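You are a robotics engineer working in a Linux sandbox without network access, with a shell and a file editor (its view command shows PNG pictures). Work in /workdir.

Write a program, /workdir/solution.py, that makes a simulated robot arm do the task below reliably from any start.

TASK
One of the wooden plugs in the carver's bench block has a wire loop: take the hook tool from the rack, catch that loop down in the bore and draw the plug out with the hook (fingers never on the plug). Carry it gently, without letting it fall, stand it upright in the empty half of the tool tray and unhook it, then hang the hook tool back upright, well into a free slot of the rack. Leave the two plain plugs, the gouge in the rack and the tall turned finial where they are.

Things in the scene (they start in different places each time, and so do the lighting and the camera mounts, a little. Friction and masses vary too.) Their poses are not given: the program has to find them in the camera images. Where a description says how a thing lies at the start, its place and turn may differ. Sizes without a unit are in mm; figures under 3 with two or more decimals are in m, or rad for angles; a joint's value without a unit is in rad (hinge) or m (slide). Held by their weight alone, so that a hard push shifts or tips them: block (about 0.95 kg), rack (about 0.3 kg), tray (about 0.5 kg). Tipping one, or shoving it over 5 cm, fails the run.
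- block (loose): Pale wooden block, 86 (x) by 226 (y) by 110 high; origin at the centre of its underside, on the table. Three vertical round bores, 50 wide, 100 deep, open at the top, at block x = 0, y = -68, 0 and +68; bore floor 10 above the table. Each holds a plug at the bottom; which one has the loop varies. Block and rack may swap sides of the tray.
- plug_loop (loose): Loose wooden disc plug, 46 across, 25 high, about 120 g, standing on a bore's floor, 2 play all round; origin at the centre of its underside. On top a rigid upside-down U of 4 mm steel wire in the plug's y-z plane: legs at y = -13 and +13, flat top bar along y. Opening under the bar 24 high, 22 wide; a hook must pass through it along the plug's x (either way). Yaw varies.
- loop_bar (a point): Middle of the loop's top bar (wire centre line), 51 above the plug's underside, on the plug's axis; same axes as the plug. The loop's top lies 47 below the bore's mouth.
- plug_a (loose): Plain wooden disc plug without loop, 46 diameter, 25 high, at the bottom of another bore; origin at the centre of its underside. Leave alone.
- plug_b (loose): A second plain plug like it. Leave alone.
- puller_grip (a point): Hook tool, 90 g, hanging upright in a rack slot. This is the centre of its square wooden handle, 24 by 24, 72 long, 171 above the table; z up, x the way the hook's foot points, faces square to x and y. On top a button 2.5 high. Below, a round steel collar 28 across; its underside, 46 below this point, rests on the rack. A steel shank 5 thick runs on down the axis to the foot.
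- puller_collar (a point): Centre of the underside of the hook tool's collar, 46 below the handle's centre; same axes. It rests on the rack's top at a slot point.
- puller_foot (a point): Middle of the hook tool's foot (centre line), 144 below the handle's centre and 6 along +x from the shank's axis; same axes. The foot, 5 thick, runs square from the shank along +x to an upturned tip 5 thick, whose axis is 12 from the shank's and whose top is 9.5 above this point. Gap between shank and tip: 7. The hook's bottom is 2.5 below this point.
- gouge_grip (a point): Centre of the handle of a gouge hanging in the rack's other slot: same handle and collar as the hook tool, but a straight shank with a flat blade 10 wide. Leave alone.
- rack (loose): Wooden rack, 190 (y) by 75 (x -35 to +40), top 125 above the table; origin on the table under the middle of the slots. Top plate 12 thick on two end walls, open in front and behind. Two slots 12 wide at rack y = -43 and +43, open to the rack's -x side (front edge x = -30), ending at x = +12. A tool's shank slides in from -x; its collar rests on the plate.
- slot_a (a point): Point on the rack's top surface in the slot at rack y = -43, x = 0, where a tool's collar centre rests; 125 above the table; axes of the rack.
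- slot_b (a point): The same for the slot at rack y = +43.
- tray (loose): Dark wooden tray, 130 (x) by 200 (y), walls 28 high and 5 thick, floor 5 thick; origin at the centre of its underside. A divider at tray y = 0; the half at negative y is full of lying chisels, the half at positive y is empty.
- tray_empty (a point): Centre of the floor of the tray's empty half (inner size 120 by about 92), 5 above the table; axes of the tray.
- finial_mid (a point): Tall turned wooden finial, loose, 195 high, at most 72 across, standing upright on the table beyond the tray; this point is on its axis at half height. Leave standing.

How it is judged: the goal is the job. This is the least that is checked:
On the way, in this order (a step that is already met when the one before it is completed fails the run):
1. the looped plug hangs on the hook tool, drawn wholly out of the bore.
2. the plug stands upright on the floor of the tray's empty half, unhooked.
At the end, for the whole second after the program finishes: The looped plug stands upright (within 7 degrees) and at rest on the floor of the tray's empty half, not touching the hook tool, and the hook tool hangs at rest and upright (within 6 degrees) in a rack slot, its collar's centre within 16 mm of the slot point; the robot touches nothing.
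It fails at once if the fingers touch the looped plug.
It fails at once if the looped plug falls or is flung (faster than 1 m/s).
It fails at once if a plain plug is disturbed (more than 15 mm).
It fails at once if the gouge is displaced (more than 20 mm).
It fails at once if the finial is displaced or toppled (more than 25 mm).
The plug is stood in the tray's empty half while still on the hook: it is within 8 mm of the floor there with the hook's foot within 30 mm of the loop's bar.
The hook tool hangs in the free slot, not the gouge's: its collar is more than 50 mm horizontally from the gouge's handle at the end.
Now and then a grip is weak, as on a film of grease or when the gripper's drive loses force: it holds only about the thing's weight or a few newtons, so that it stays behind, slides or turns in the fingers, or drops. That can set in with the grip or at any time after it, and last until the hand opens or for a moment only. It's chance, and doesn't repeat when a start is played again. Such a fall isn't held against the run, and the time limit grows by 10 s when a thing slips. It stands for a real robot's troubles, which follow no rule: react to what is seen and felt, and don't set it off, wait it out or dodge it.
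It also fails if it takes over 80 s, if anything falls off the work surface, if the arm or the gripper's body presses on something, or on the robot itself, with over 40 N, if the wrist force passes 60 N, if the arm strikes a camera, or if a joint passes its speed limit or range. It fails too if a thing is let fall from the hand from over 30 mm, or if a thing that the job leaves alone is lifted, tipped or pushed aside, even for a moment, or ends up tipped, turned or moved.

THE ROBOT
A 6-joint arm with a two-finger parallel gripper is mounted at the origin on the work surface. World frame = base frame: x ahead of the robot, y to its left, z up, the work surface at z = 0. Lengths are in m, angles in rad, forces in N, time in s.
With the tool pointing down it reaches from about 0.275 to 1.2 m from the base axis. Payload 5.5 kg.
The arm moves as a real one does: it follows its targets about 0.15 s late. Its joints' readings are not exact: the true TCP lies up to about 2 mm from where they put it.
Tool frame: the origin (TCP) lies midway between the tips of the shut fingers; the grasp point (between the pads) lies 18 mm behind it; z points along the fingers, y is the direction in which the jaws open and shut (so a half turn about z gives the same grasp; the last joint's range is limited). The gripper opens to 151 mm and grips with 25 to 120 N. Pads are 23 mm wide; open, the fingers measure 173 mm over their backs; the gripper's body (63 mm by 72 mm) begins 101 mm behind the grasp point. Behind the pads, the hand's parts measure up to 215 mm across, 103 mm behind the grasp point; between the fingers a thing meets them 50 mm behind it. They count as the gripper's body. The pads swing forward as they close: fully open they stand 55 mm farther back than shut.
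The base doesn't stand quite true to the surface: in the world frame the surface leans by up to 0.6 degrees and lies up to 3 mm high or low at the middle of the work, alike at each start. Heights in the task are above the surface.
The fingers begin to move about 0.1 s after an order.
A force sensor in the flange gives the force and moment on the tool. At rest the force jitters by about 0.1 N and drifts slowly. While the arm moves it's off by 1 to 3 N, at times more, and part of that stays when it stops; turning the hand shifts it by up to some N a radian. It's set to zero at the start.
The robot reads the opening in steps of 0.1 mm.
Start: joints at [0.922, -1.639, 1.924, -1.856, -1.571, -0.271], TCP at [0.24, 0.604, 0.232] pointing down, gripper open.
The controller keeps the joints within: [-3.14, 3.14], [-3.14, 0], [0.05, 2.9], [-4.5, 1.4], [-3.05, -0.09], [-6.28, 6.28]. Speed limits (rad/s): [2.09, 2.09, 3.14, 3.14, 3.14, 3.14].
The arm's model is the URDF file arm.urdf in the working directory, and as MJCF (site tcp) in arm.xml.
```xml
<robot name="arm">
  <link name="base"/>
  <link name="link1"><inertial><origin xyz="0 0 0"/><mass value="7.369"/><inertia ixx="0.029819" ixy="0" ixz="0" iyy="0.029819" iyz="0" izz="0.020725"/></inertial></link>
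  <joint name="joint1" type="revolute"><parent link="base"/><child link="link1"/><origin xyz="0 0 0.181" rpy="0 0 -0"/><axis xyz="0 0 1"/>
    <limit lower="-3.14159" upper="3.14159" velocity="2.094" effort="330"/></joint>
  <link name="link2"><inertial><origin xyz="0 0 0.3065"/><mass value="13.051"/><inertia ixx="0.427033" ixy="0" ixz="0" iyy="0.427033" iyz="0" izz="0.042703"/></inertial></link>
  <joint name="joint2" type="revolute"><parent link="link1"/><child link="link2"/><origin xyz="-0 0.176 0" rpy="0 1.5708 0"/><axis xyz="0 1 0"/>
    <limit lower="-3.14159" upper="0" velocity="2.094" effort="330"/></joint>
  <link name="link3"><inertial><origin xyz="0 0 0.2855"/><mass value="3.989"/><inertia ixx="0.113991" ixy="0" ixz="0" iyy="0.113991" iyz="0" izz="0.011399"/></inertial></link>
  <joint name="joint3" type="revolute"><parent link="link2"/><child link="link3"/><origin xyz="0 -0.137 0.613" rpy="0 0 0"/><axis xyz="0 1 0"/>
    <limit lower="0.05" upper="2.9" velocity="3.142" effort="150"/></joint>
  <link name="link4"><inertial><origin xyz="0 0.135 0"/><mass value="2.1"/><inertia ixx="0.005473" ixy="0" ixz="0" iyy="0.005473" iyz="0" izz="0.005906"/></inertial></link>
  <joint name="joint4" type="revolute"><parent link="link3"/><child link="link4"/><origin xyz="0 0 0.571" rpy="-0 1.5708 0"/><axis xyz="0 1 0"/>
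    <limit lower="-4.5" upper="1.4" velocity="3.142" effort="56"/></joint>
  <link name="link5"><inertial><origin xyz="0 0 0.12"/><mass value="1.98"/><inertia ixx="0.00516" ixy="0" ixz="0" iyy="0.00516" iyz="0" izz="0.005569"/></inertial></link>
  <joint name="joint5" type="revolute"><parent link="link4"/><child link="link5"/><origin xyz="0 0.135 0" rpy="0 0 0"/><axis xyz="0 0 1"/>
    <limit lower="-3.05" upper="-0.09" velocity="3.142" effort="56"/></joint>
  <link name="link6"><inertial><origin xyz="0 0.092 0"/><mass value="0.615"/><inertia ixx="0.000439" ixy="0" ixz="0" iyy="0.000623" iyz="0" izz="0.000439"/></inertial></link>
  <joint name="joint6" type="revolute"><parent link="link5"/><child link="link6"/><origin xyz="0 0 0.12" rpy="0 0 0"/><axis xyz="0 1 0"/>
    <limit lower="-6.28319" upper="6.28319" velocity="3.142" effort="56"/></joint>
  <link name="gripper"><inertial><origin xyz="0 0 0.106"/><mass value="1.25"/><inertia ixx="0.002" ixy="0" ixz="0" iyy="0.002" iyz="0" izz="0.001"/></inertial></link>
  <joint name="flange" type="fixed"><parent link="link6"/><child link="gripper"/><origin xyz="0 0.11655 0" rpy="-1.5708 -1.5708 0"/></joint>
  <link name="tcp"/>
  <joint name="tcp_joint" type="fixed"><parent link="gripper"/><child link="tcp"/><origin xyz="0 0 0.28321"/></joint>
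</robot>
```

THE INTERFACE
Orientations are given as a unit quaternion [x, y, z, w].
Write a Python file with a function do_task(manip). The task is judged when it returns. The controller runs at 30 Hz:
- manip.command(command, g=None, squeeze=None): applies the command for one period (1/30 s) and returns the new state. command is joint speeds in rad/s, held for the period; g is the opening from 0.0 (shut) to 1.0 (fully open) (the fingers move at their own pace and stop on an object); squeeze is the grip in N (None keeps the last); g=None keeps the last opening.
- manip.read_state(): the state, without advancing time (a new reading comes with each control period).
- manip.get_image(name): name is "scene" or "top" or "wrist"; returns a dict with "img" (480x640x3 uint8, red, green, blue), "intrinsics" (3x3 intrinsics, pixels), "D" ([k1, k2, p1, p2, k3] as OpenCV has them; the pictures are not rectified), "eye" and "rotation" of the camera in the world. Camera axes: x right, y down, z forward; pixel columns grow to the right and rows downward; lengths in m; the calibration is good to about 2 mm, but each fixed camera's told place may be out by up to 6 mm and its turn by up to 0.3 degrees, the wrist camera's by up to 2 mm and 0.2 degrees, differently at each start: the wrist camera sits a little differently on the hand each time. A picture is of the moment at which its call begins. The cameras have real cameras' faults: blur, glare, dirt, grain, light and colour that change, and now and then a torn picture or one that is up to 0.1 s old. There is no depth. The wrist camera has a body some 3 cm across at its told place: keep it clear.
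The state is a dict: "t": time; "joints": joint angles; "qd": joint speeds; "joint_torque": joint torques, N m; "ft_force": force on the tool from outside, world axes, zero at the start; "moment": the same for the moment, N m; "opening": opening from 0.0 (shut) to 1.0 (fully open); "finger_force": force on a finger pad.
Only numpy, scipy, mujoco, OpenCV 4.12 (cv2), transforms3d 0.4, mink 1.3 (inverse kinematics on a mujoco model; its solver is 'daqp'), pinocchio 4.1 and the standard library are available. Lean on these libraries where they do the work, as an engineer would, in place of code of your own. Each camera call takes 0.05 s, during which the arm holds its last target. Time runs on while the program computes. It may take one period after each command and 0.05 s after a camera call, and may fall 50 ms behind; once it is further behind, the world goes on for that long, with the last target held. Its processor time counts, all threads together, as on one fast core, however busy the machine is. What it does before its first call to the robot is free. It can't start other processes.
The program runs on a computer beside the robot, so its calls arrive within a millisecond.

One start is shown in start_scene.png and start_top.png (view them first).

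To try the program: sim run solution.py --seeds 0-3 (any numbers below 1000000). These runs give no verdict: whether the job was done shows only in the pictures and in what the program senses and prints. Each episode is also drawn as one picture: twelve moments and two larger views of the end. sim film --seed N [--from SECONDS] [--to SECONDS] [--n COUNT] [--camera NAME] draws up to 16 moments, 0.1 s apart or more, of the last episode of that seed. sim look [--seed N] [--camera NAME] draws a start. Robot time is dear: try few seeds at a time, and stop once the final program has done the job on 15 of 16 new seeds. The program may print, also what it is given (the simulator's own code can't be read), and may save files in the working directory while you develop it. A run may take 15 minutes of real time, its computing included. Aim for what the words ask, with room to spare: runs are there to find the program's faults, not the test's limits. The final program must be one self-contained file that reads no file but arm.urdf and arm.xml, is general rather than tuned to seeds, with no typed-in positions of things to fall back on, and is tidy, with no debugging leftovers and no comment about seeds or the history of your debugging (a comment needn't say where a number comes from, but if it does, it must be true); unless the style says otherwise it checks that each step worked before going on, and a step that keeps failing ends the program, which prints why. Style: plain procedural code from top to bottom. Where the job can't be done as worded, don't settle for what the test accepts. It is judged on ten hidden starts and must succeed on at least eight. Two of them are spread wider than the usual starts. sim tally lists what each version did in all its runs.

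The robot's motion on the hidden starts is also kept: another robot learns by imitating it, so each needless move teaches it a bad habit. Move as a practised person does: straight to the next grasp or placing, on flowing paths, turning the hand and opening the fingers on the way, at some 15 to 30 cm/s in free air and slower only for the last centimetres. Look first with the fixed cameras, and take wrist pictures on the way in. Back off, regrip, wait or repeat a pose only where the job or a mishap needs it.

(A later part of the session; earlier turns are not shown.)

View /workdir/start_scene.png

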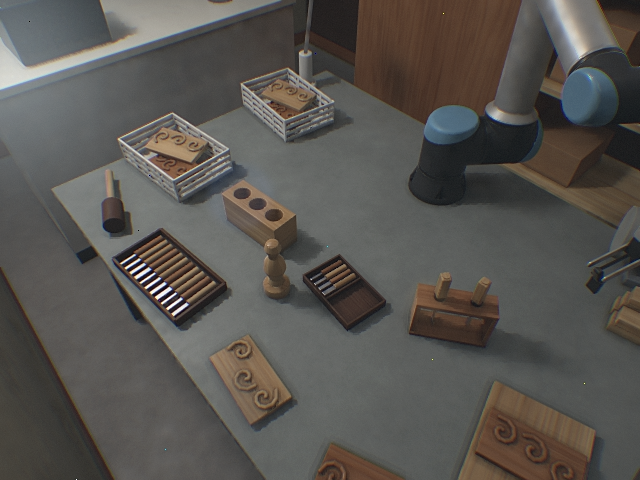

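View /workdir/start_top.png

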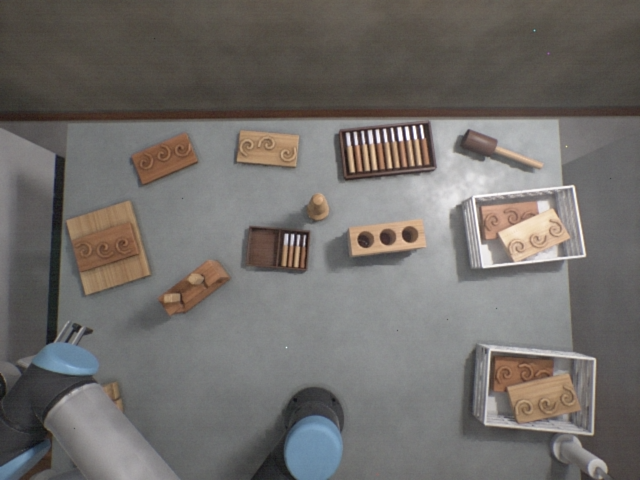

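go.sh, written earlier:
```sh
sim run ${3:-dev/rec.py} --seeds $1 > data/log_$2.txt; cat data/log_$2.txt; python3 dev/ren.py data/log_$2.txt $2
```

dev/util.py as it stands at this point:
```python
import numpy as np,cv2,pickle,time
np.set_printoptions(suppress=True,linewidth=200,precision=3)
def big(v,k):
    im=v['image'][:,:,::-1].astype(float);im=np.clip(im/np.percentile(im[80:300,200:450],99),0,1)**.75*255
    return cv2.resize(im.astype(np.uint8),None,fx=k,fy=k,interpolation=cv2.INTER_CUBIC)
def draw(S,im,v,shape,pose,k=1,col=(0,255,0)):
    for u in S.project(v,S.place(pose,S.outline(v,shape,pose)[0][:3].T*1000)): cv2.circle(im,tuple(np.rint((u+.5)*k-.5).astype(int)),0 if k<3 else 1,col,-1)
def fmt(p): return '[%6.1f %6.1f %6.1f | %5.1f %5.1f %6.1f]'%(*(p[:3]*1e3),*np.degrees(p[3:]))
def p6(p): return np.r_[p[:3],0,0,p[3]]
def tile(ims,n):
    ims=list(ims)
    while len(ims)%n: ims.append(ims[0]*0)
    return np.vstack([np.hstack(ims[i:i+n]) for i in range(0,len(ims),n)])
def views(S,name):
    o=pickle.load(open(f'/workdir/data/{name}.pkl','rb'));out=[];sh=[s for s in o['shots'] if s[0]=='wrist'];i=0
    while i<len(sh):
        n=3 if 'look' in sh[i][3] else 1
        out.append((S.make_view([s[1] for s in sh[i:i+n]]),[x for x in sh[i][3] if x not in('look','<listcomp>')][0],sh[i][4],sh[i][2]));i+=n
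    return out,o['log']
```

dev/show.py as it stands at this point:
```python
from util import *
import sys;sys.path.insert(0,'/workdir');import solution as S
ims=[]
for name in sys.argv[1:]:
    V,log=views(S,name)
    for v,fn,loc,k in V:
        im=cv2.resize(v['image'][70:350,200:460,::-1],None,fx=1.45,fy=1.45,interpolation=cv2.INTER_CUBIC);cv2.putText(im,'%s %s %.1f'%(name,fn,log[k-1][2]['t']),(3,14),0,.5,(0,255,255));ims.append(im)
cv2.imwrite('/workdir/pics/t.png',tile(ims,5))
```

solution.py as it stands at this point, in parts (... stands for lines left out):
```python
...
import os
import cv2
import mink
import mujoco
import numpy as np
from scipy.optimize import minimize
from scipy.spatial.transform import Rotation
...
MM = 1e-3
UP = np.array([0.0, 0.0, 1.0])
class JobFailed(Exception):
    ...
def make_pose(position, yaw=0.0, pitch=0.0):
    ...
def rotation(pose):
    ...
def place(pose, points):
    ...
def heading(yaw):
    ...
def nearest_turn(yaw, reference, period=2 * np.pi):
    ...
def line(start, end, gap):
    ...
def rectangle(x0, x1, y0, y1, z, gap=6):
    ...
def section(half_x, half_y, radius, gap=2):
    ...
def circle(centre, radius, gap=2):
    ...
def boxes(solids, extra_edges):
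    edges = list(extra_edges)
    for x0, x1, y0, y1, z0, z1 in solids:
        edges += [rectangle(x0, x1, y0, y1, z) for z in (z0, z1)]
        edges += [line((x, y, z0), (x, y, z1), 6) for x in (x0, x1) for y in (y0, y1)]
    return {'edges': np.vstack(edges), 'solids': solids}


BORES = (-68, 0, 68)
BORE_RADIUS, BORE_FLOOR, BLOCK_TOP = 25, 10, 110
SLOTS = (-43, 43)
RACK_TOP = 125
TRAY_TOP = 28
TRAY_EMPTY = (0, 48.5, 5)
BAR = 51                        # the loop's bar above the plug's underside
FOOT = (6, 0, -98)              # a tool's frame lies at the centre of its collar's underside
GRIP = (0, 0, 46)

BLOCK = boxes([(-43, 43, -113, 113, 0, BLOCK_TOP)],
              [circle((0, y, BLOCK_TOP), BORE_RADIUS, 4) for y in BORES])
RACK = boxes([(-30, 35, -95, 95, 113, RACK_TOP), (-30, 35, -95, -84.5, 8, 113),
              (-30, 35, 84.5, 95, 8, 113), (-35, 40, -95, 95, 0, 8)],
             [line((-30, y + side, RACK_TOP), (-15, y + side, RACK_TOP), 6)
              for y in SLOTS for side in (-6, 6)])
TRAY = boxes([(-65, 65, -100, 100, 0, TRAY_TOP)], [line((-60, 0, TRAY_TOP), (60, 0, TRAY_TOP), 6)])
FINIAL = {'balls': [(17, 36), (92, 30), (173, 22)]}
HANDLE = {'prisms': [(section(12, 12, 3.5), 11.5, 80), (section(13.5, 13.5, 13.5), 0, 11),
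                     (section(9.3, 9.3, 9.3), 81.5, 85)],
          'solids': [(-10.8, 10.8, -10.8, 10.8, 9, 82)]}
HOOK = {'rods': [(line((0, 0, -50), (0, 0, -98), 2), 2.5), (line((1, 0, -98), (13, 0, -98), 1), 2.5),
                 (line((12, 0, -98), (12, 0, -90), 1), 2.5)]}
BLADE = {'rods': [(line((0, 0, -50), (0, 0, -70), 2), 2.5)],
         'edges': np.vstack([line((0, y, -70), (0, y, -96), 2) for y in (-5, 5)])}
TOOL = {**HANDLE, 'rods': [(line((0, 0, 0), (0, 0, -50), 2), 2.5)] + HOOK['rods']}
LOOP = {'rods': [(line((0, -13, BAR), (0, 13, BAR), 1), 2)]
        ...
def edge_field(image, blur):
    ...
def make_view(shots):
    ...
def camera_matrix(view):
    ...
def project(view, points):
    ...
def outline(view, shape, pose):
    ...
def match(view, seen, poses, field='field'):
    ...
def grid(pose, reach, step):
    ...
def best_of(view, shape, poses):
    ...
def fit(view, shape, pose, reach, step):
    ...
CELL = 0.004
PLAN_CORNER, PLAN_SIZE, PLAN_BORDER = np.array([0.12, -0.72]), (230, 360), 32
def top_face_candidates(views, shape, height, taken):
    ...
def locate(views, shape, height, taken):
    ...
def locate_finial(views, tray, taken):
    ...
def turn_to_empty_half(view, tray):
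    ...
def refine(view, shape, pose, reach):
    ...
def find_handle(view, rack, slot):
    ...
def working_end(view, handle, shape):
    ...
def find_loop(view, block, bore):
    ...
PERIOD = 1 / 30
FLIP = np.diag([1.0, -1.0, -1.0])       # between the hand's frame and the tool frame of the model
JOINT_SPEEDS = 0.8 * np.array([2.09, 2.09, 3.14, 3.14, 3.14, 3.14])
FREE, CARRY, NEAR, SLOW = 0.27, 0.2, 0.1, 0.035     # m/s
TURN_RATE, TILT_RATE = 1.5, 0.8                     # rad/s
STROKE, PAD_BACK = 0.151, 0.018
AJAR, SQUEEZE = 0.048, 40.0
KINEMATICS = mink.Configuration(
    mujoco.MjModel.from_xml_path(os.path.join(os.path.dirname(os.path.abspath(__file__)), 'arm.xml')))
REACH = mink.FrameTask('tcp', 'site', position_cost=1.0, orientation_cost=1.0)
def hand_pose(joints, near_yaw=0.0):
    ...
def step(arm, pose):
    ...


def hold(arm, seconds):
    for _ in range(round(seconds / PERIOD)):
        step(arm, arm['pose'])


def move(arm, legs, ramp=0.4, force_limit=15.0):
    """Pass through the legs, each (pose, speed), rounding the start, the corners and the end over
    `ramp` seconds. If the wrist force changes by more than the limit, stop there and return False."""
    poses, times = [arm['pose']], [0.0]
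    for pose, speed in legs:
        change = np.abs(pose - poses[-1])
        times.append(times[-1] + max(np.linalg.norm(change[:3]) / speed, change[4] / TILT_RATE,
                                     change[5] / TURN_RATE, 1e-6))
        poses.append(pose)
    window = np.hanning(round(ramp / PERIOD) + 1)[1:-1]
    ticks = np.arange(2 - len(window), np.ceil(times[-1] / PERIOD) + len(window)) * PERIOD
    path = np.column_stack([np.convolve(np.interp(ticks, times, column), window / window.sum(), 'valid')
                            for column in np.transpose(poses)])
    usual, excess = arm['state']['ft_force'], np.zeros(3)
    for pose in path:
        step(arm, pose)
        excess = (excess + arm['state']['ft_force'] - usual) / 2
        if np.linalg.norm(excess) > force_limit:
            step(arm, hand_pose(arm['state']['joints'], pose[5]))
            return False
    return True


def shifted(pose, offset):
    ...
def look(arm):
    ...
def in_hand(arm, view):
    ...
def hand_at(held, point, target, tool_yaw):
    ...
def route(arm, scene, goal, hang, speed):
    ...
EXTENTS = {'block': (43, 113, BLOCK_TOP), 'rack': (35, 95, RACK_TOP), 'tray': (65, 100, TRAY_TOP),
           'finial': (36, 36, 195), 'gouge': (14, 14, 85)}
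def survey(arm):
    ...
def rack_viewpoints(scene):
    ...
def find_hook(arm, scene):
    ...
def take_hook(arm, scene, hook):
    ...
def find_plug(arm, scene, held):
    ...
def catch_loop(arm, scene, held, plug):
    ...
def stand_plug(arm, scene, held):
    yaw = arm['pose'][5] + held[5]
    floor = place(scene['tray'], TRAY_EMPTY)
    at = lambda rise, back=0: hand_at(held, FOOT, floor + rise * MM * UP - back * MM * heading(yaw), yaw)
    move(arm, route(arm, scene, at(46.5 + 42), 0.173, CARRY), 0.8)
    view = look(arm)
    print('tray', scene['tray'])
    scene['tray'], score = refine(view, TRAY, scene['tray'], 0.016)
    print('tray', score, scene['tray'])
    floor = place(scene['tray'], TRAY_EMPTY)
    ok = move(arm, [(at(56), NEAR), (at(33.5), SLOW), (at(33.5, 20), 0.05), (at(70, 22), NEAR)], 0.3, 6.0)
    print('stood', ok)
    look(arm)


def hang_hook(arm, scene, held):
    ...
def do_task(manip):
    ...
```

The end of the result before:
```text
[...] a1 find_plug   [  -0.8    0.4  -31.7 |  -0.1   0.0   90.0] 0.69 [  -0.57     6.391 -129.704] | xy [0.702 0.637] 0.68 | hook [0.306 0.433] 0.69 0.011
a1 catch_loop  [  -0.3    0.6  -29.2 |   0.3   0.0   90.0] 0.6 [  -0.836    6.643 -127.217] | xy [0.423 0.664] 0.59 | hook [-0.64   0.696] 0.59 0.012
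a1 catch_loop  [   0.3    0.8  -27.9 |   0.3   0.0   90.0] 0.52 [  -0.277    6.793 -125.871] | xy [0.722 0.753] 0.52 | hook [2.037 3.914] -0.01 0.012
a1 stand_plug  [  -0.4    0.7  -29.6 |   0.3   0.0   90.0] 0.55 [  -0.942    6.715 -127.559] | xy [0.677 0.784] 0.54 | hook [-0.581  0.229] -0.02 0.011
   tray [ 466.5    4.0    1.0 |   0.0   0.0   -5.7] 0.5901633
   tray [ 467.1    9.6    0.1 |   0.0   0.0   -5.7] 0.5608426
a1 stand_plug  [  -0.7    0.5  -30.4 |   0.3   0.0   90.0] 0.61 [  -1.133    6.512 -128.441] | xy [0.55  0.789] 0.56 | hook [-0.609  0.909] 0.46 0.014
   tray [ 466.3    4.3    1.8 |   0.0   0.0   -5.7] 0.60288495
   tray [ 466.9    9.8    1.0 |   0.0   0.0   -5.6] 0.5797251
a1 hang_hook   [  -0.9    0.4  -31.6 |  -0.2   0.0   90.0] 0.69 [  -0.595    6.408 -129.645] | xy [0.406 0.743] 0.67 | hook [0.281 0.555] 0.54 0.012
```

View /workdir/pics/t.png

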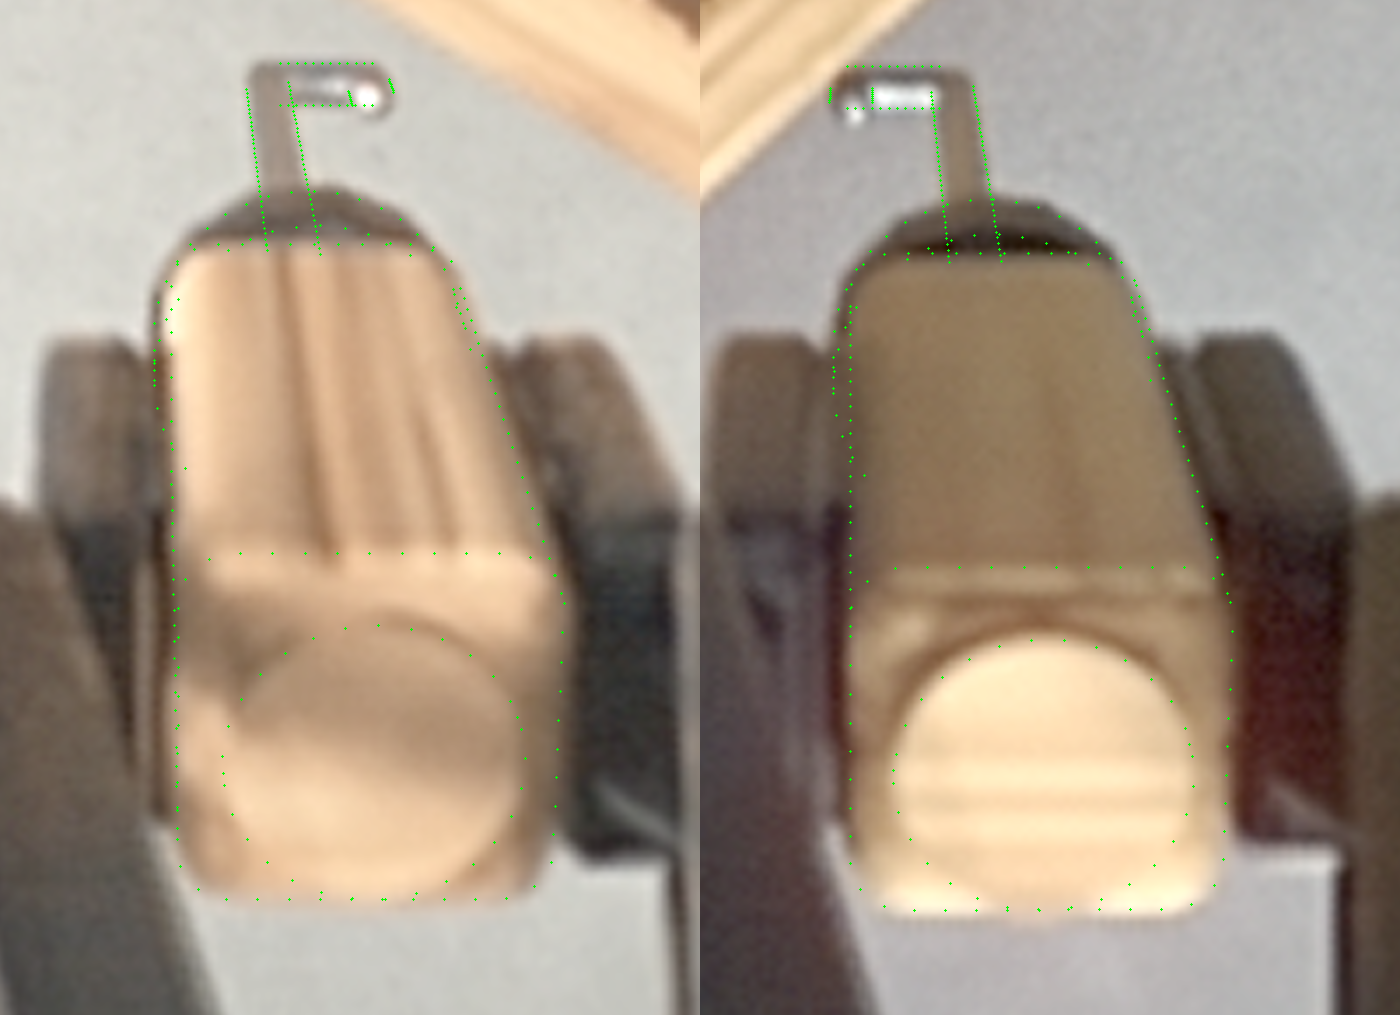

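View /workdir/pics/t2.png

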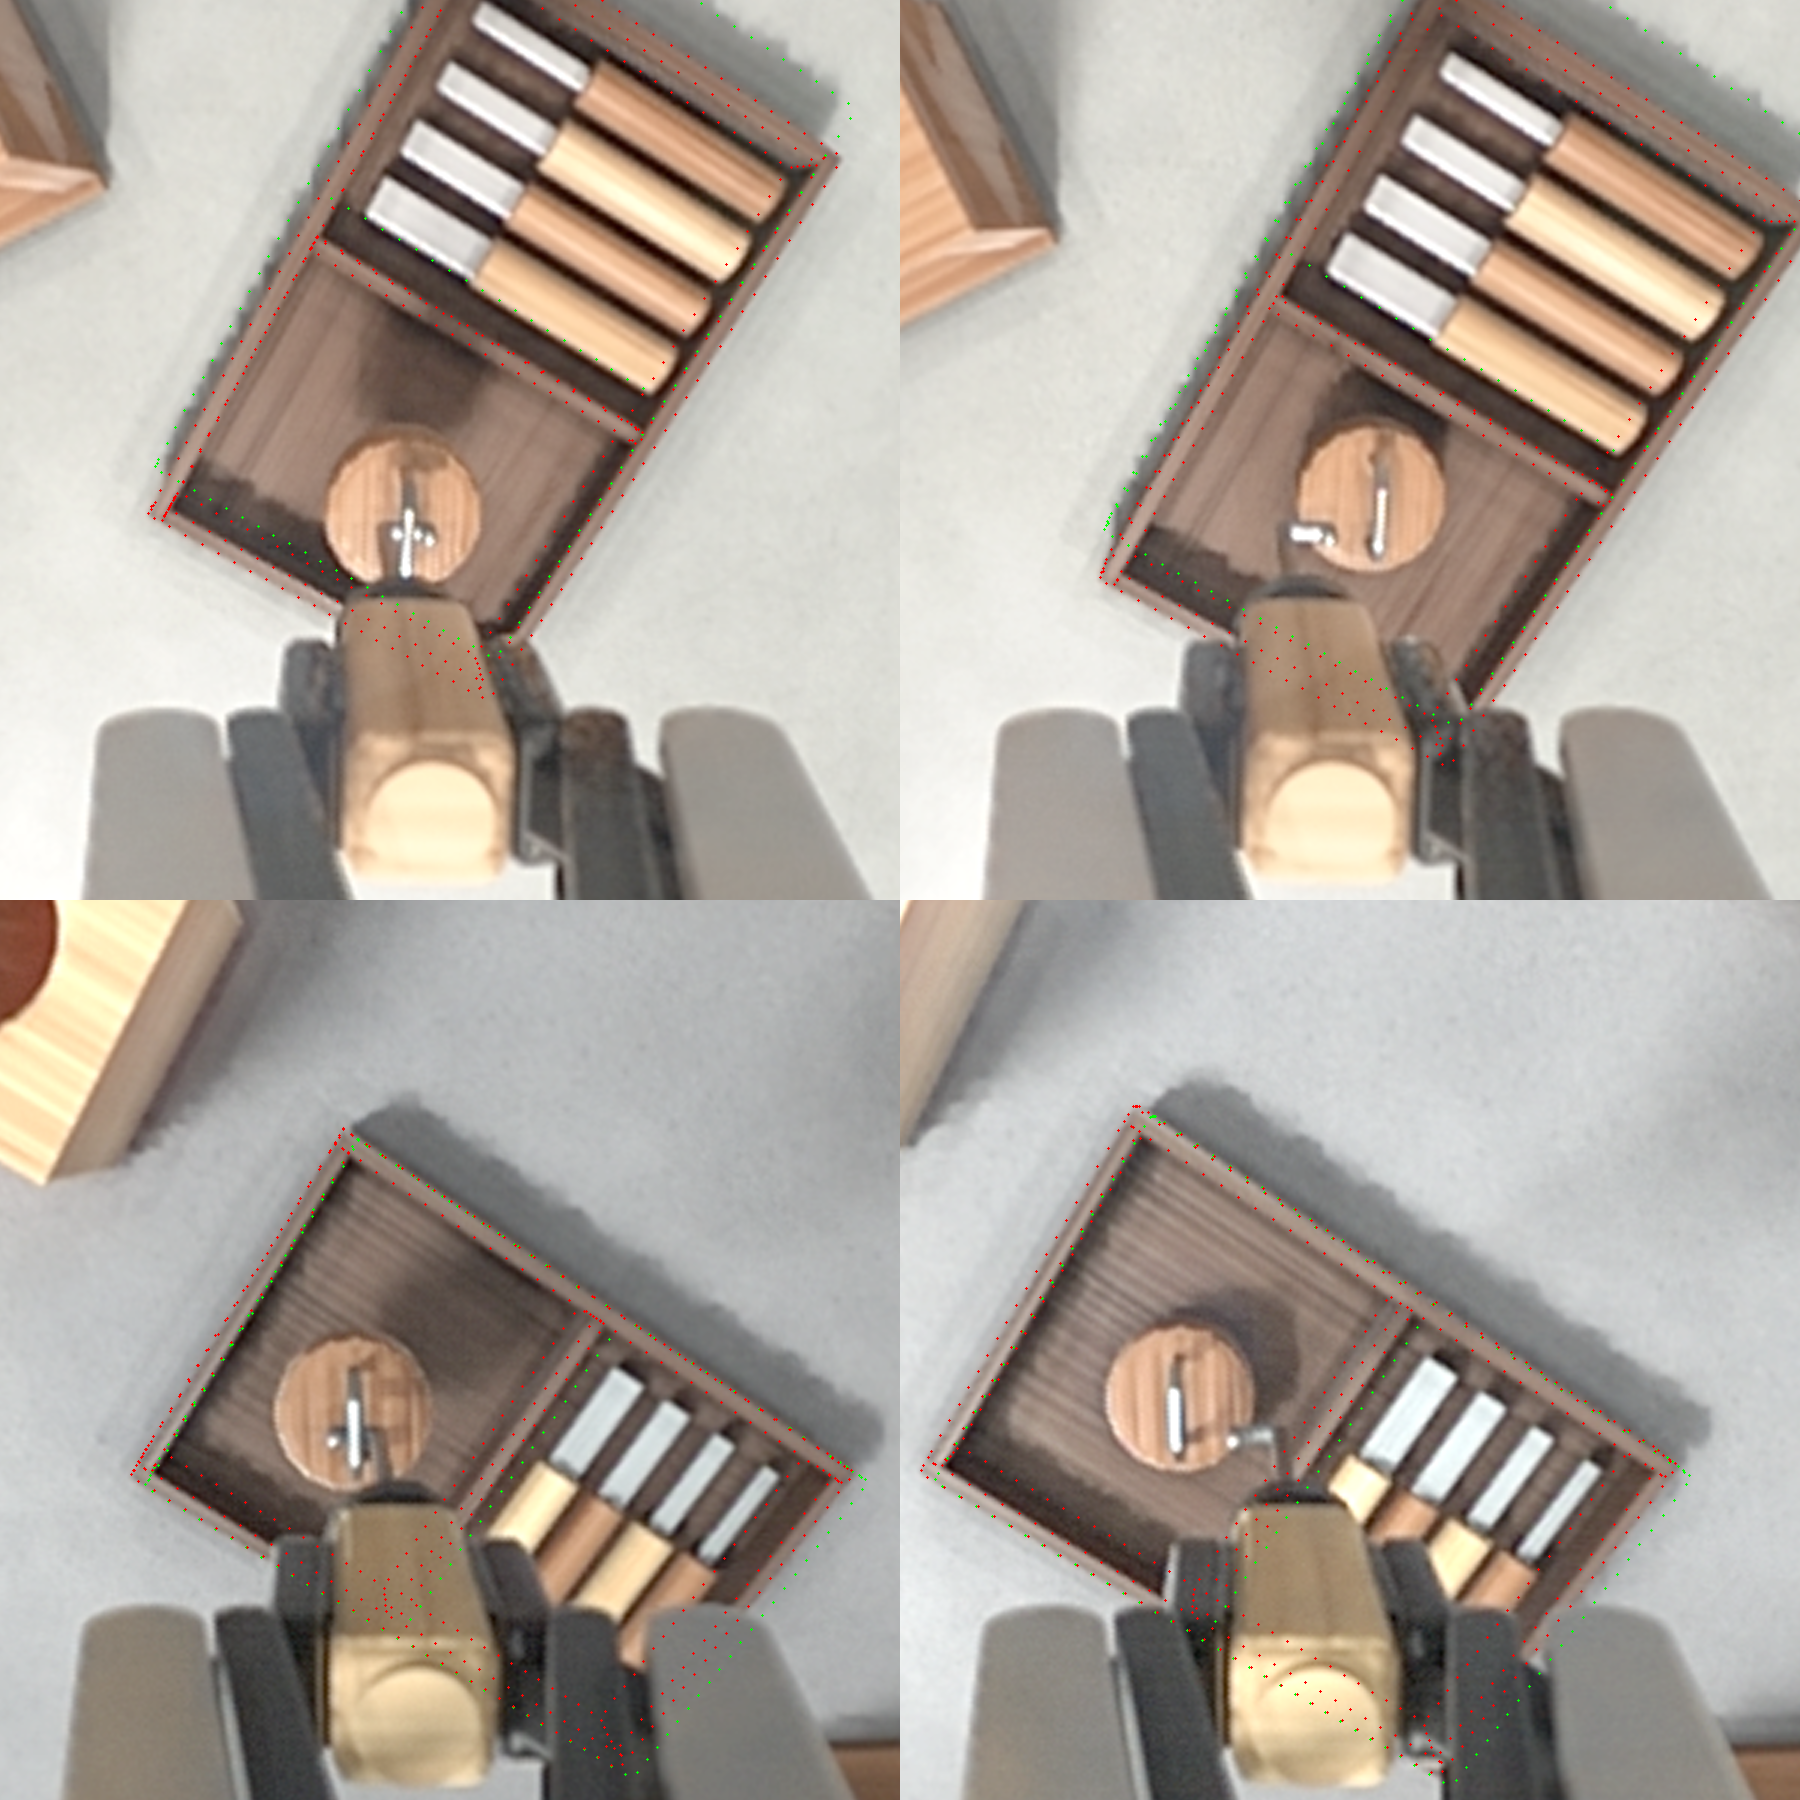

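```bash
cd /workdir; cat > dev/plot.py <<'E'
from util import *
import sys;sys.path.insert(0,'/workdir');import solution as S
def plot(name):
    o=pickle.load(open(f'/workdir/data/{name}.pkl','rb'));log=o['log']
    t=np.array([l[2]['t'] for l in log]);P=np.array([S.hand_pose(l[2]['joints']) for l in log]);F=np.array([l[2]['ft_force'] for l in log])
    v=np.r_[0,np.linalg.norm(np.diff(P[:,:3],axis=0),axis=1)/np.diff(t)]
    W=1850;rows=[]
    for lab,ys,lo,hi in(('F -8..8',F.T,-8,8),('speed 0..0.35, z 0..0.35',[v,P[:,2]],0,.35),('open mm, finger N 0..60',[[l[2]['opening']*151 for l in log],[l[2]['finger_force'] for l in log]],0,60)):
        im=np.full((260,W,3),255,np.uint8)
        for s in range(int(t[-1])+1): x=int(s/t[-1]*(W-1));cv2.line(im,(x,0),(x,260),(225,)*3);cv2.putText(im,str(s),(x,255),0,.4,(0,0,0))
        for k in range(9):cv2.line(im,(0,k*260//8),(W,k*260//8),(225,)*3)
        for y,c in zip(ys,((0,0,255),(0,160,0),(255,0,0))): cv2.polylines(im,[np.c_[t/t[-1]*(W-1),260*(hi-np.array(y))/(hi-lo)].astype(np.int32)],False,c,1)
        for s in o['shots']: x=int(t[max(s[2]-1,0)]/t[-1]*(W-1));cv2.line(im,(x,0),(x,12),(0,0,0))
        cv2.putText(im,name+' '+lab,(40,25),0,.5,(0,0,0));rows.append(im)
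    return np.vstack(rows)
cv2.imwrite('/workdir/pics/t.png',np.vstack([plot(n) for n in sys.argv[1:]]))
E
python3 dev/plot.py a0 a1
```

View /workdir/pics/t.png

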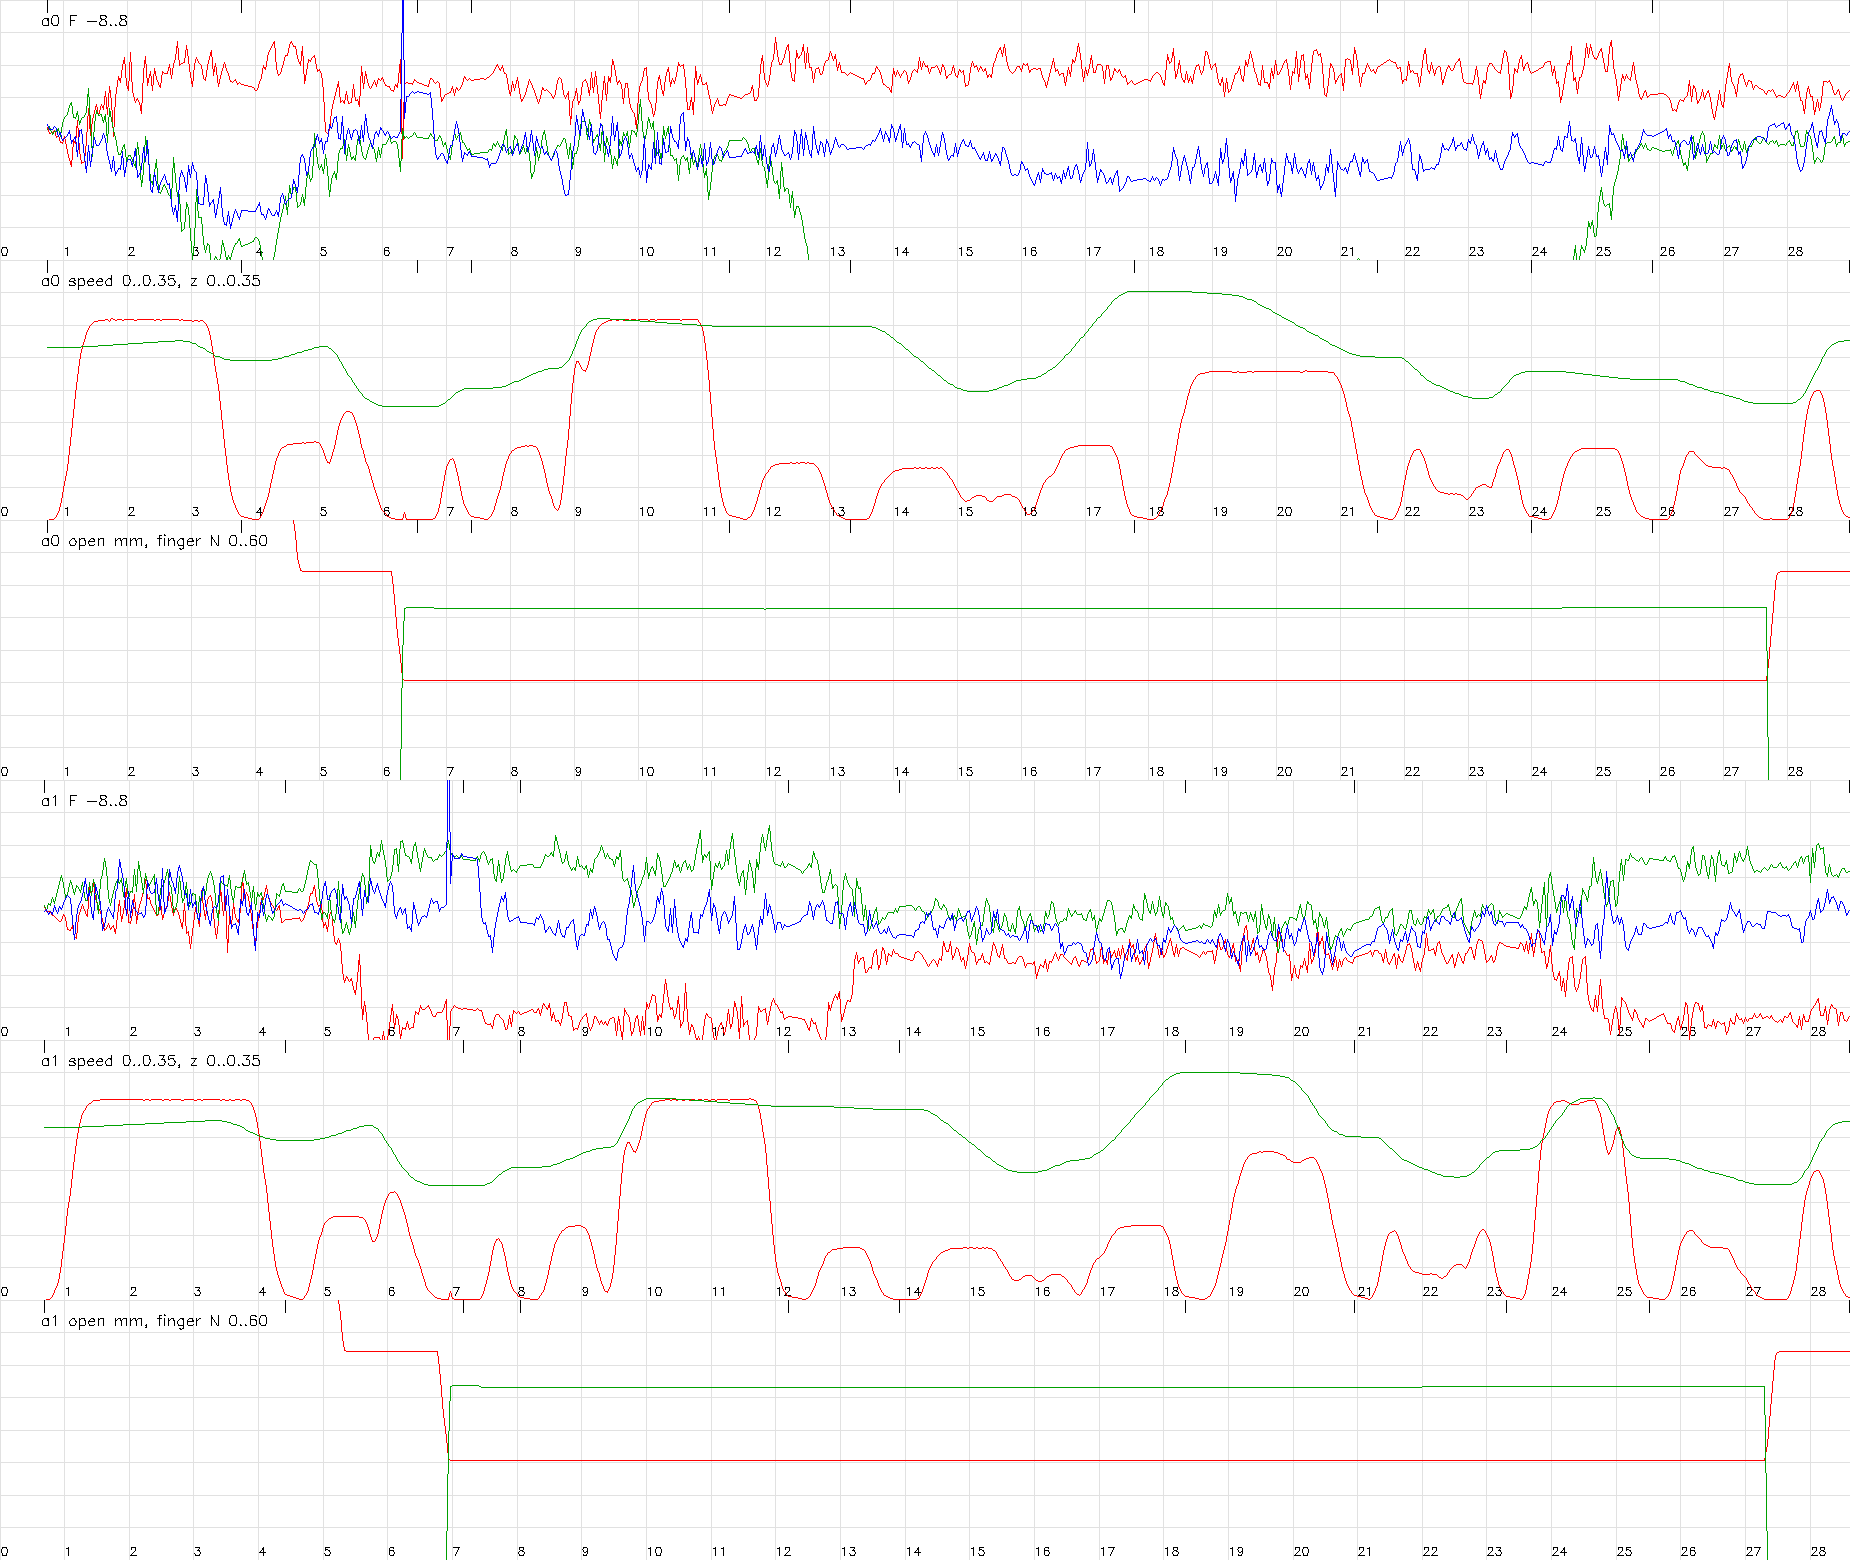

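```bash
cd /workdir; python3 - <<'E'
s=open('dev/p_vision.py').read()
s=s.replace("""TRAY = boxes([(-65, 65, -100, 100, 0, TRAY_TOP)], [line((-60, 0, TRAY_TOP), (60, 0, TRAY_TOP), 6)])""",
"""TRAY = boxes([(-65, 65, -100, 100, 0, TRAY_TOP)], [line((-60, 0, TRAY_TOP), (60, 0, TRAY_TOP), 6)])
TRAY_WALLS = boxes([(-65, 65, -100, 100, 0, TRAY_TOP)],
                   [rectangle(-60, 60, y0, y1, TRAY_TOP) for y0, y1 in ((-95, -2), (2, 95))])""")
open('dev/p_vision.py','w').write(s)
s=open('dev/p_job.py').read()
s=s.replace("refine(view, TRAY, scene","refine(view, TRAY_WALLS, scene").replace("force_limit=15.0","force_limit=22.0")
open('dev/p_job.py','w').write(s)
E
cat dev/p_vision.py dev/p_job.py > solution.py; bash dev/go.sh 2-9 a; python3 dev/plot.py a2 a3
```

```text
seed 2: ran (29.47 s, 0.64 s of it while the program computed)
  peaks (forces smoothed over 0.04 s; joint_speed as a share of its limit): {'wrist_N': 13.86, 'joint_speed': 0.54}
  printed:
    805825649613
    survey 0.81589323 0.82757187 0.7248728 0.52545744
    rack 0.7881569 [0.75578505, 0.7388167] [(3.0544043154204226, 0.26318324), (-0.09106255423881267, 0.7822659)] [(3.0544043154204226, 0.64067245), (1.479733772556084, 0.69551325)]
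    grip 0.022910344827586207 40.41947901248932 [ 0.4917  0.3774 -0.0004  0.      0.      0.1255]
    rack 0.48495215 [ 0.4974  0.3779 -0.0021  0.      0.      0.1594]
    block 0.709541 [0.34153458, 0.26095727, 0.6381735]
    bore 0.704558 0.7169334 0.5798181 [ 0.0005 -0.0007 -0.028   0.      0.     -1.5708]
    threaded True
    lifted True
    tray [ 0.4615  0.012   0.      0.      0.     -0.0473]
    tray 0.6252378 [ 0.4549  0.005   0.0005  0.      0.     -0.0394]
    stood True
    rack 0.5067921 [ 0.4963  0.3782 -0.0029  0.      0.      0.1311]
    hung False [ 0.2851 -0.1374  2.1681]
seed 3: ran (32.77 s, 0.97 s of it while the program computed)
  peaks (forces smoothed over 0.04 s; joint_speed as a share of its limit): {'wrist_N': 4.09, 'joint_speed': 0.52}
  printed:
    806213691713
    survey 0.8847996 0.8094612 0.6464238 0.6199714
    rack 0.74428827 [0.7121262, 0.71150357] [(-0.5383981106149115, 0.5198106), (5.303835841761209, 0.30072725)] [(-0.5383981106149115, 0.6174017), (3.733039514966312, 0.5313533)]
    grip 0.022910344827586207 40.05262613296509 [ 0.5712 -0.3319  0.0002  0.      0.      0.0764]
    rack 0.7066966 [ 0.5718 -0.3303  0.0009  0.      0.      0.0763]
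    block 0.7435454 [0.2936685, 0.17494808, 0.78054553]
    bore 0.8237825 0.76533 0.67336965 [ 0.0026 -0.0004 -0.028   0.      0.     -1.5708]
    threaded True
    lifted True
    tray [ 0.5345  0.0865  0.      0.      0.     -0.0473]
    tray 0.7695671 [ 0.5323  0.0859  0.0007  0.      0.     -0.0381]
    stood True
    rack 0.682897 [ 0.5717 -0.3302  0.0021  0.      0.      0.0796]
    hung True [ 0.1036 -0.1313 -1.1635]
seed 4: ran (14.23 s, 0.28 s of it while the program computed)
  peaks (forces smoothed over 0.04 s; joint_speed as a share of its limit): {'wrist_N': 48.61, 'joint_speed': 0.63}
  printed:
    805813044880
    survey 0.88791275 0.7933424 0.70439994 0.5096909
    rack 0.77229655 [0.7731432, 0.7078795] [(3.2118369447078656, 0.47713798), (3.3973958384502647, 0.5259274)] [(0.07024429111807265, 0.8222157), (1.8265995116553682, 0.7737374)]
    grip 0.022910344827586207 40.16256630420685 [ 0.4838  0.2315 -0.0024  0.      0.      0.0393]
    rack 0.6050528 [ 0.4866  0.2307 -0.0021  0.      0.      0.043 ]
    block 0.7759518 [0.21749583, 0.7559764, 0.31807277]
    bore 0.6078129 0.8140879 0.5416023 [ 0.0008 -0.0009 -0.028   0.      0.     -1.5708]
    threaded False
    Stopped: contact
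seed 5: ran (18.24 s, 1.49 s of it while the program computed)
  peaks (forces smoothed over 0.04 s; joint_speed as a share of its limit): {'wrist_N': 45.88, 'joint_speed': 0.41}
  printed:
    806591124273
    survey 0.839476 0.81047344 0.65302 0.47352475
    rack 0.7383416 [0.67652273, 0.6908255] [(3.4089404584067453, 0.7982259), (3.6468392445849944, 0.35562474)] [(1.8381441316118488, 0.7999228), (0.5052465909952014, 0.82812715)]
    grip 0.022910344827586207 39.92124259471893 [ 0.5668 -0.3434 -0.0018  0.      0.      0.2402]
    rack 0.54659563 [ 0.5659 -0.3429 -0.0007  0.      0.      0.2414]
    block 0.78347015 [0.087431855, 0.12887451, 0.7437595]
    bore 0.8412031 0.777669 0.56175786 [-0.001  -0.0012 -0.028   0.      0.     -1.5708]
    threaded False
    Stopped: contact
seed 6: ran (14.89 s, 0.57 s of it while the program computed)
  peaks (forces smoothed over 0.04 s; joint_speed as a share of its limit): {'wrist_N': 40.93, 'joint_speed': 0.67}
  printed:
    859628063535
    survey 0.86296964 0.76136804 0.7074772 0.5298555
    rack 0.58777887 [0.57957876, 0.5833623] [(2.943685879739896, 0.17563866), (2.7248399857002017, 0.5456189)] [(-0.19790677384989702, 0.41796938), (1.1540436589053051, 0.7325835)]
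    grip 0.022910344827586207 40.15053391456604 [ 0.6234  0.1827 -0.0003  0.      0.     -0.5098]
    rack 0.4915359 [ 0.6241  0.184   0.0041  0.      0.     -0.505 ]
    block 0.7506724 [0.19243413, 0.04936304, 0.6577261]
    bore 0.7449879 0.6531715 0.5164096 [-0.001  -0.0012 -0.028   0.      0.     -1.5708]
    threaded False
    Stopped: contact
seed 7: ran (31.43 s, 0.27 s of it while the program computed)
  peaks (forces smoothed over 0.04 s; joint_speed as a share of its limit): {'wrist_N': 4.78, 'joint_speed': 0.67}
  printed:
    869516543448
    survey 0.85197175 0.82733715 0.6945125 0.5629154
    rack 0.7003484 [0.7042362, 0.73170197] [(-0.57601094013188, 0.57010484), (0.7520795086897925, 0.28560126)] [(4.13637804025281, 0.7588563), (-0.8187168181051041, 0.49924535)]
    grip 0.022910344827586207 40.134517550468445 [ 0.4076 -0.2646  0.0016  0.      0.     -0.2589]
    rack 0.59371734 [ 0.4081 -0.2642  0.0035  0.      0.     -0.26  ]
    block 0.8544517 [0.16236362, 0.8555189, 0.16016977]
    bore 0.63031787 0.7063363 0.5618645 [ 0.0013  0.     -0.028   0.      0.     -1.5708]
    threaded True
    lifted True
    tray [ 0.571  -0.0375  0.      0.      0.     -0.1545]
    tray 0.62498534 [ 0.5754 -0.041   0.0002  0.      0.     -0.141 ]
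    stood True
    rack 0.6333073 [ 0.408  -0.2632  0.0026  0.      0.     -0.2563]
    hung True [-0.2358 -0.0524 -0.652 ]
seed 8: ran (27.53 s, 0.3 s of it while the program computed)
  peaks (forces smoothed over 0.04 s; joint_speed as a share of its limit): {'wrist_N': 4.5, 'joint_speed': 0.46}
  printed:
    891671395367
    survey 0.8455081 0.8688718 0.69683456 0.4977926
    rack 0.7777533 [0.75530416, 0.751573] [(0.7282671790647665, 0.67211604), (2.8923727541808777, 0.35956383)] [(2.299063505859663, 0.9244822), (-0.24921989940891565, 0.87748194)]
    grip 0.022910344827586207 39.90220785140991 [ 0.4548  0.3199 -0.0007  0.      0.      0.2435]
    rack 0.644156 [ 0.4556  0.3211 -0.0016  0.      0.      0.2419]
    block 0.91735846 [0.10655585, 0.09390392, 0.84180087]
    bore 0.7966203 0.8575729 0.60428715 [-0.0004 -0.0002 -0.028   0.      0.      1.5708]
    threaded True
    lifted True
    tray [ 0.551  -0.053   0.      0.      0.     -0.2145]
    tray 0.7985637 [ 0.5446 -0.0543 -0.001   0.      0.     -0.1851]
    stood True
    rack 0.78432024 [0.4559 0.3212 0.     0.     0.     0.2361]
    hung True [ 1.0443  8.674  -0.7362]
seed 9: ran (16.42 s, 0.3 s of it while the program computed)
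  peaks (forces smoothed over 0.04 s; joint_speed as a share of its limit): {'wrist_N': 40.67, 'joint_speed': 0.63}
  printed:
    891856209332
    survey 0.8259469 0.7887799 0.6142492 0.40918946
    rack 0.703894 [0.6511017, 0.7367477] [(3.0948233220852783, 0.32406196), (2.593491434816987, 0.8147792)] [(3.0948233220852783, 0.7592187), (1.0226951080220903, 0.85689616)]
    grip 0.022910344827586207 39.99290227890015 [ 0.4416 -0.3904  0.001   0.      0.     -0.3172]
    rack 0.41981578 [ 0.4417 -0.3883  0.0011  0.      0.     -0.3393]
    block 0.8800809 [0.65628356, 0.06540221, 0.11191549]
    bore 0.8235634 0.8160729 0.5321385 [ 0.0022 -0.0012 -0.028   0.      0.      1.5708]
    threaded False
    Stopped: contact
seed 2 drawn, picture: /workdir/pics/film_32_2.png
seed 3 drawn, picture: /workdir/pics/film_32_3.png
seed 4 drawn, picture: /workdir/pics/film_32_4.png
seed 5 drawn, picture: /workdir/pics/film_32_5.png
seed 6 drawn, picture: /workdir/pics/film_32_6.png
seed 7 drawn, picture: /workdir/pics/film_32_7.png
seed 8 drawn, picture: /workdir/pics/film_32_8.png
seed 9 drawn, picture: /workdir/pics/film_32_9.png
8 run
```

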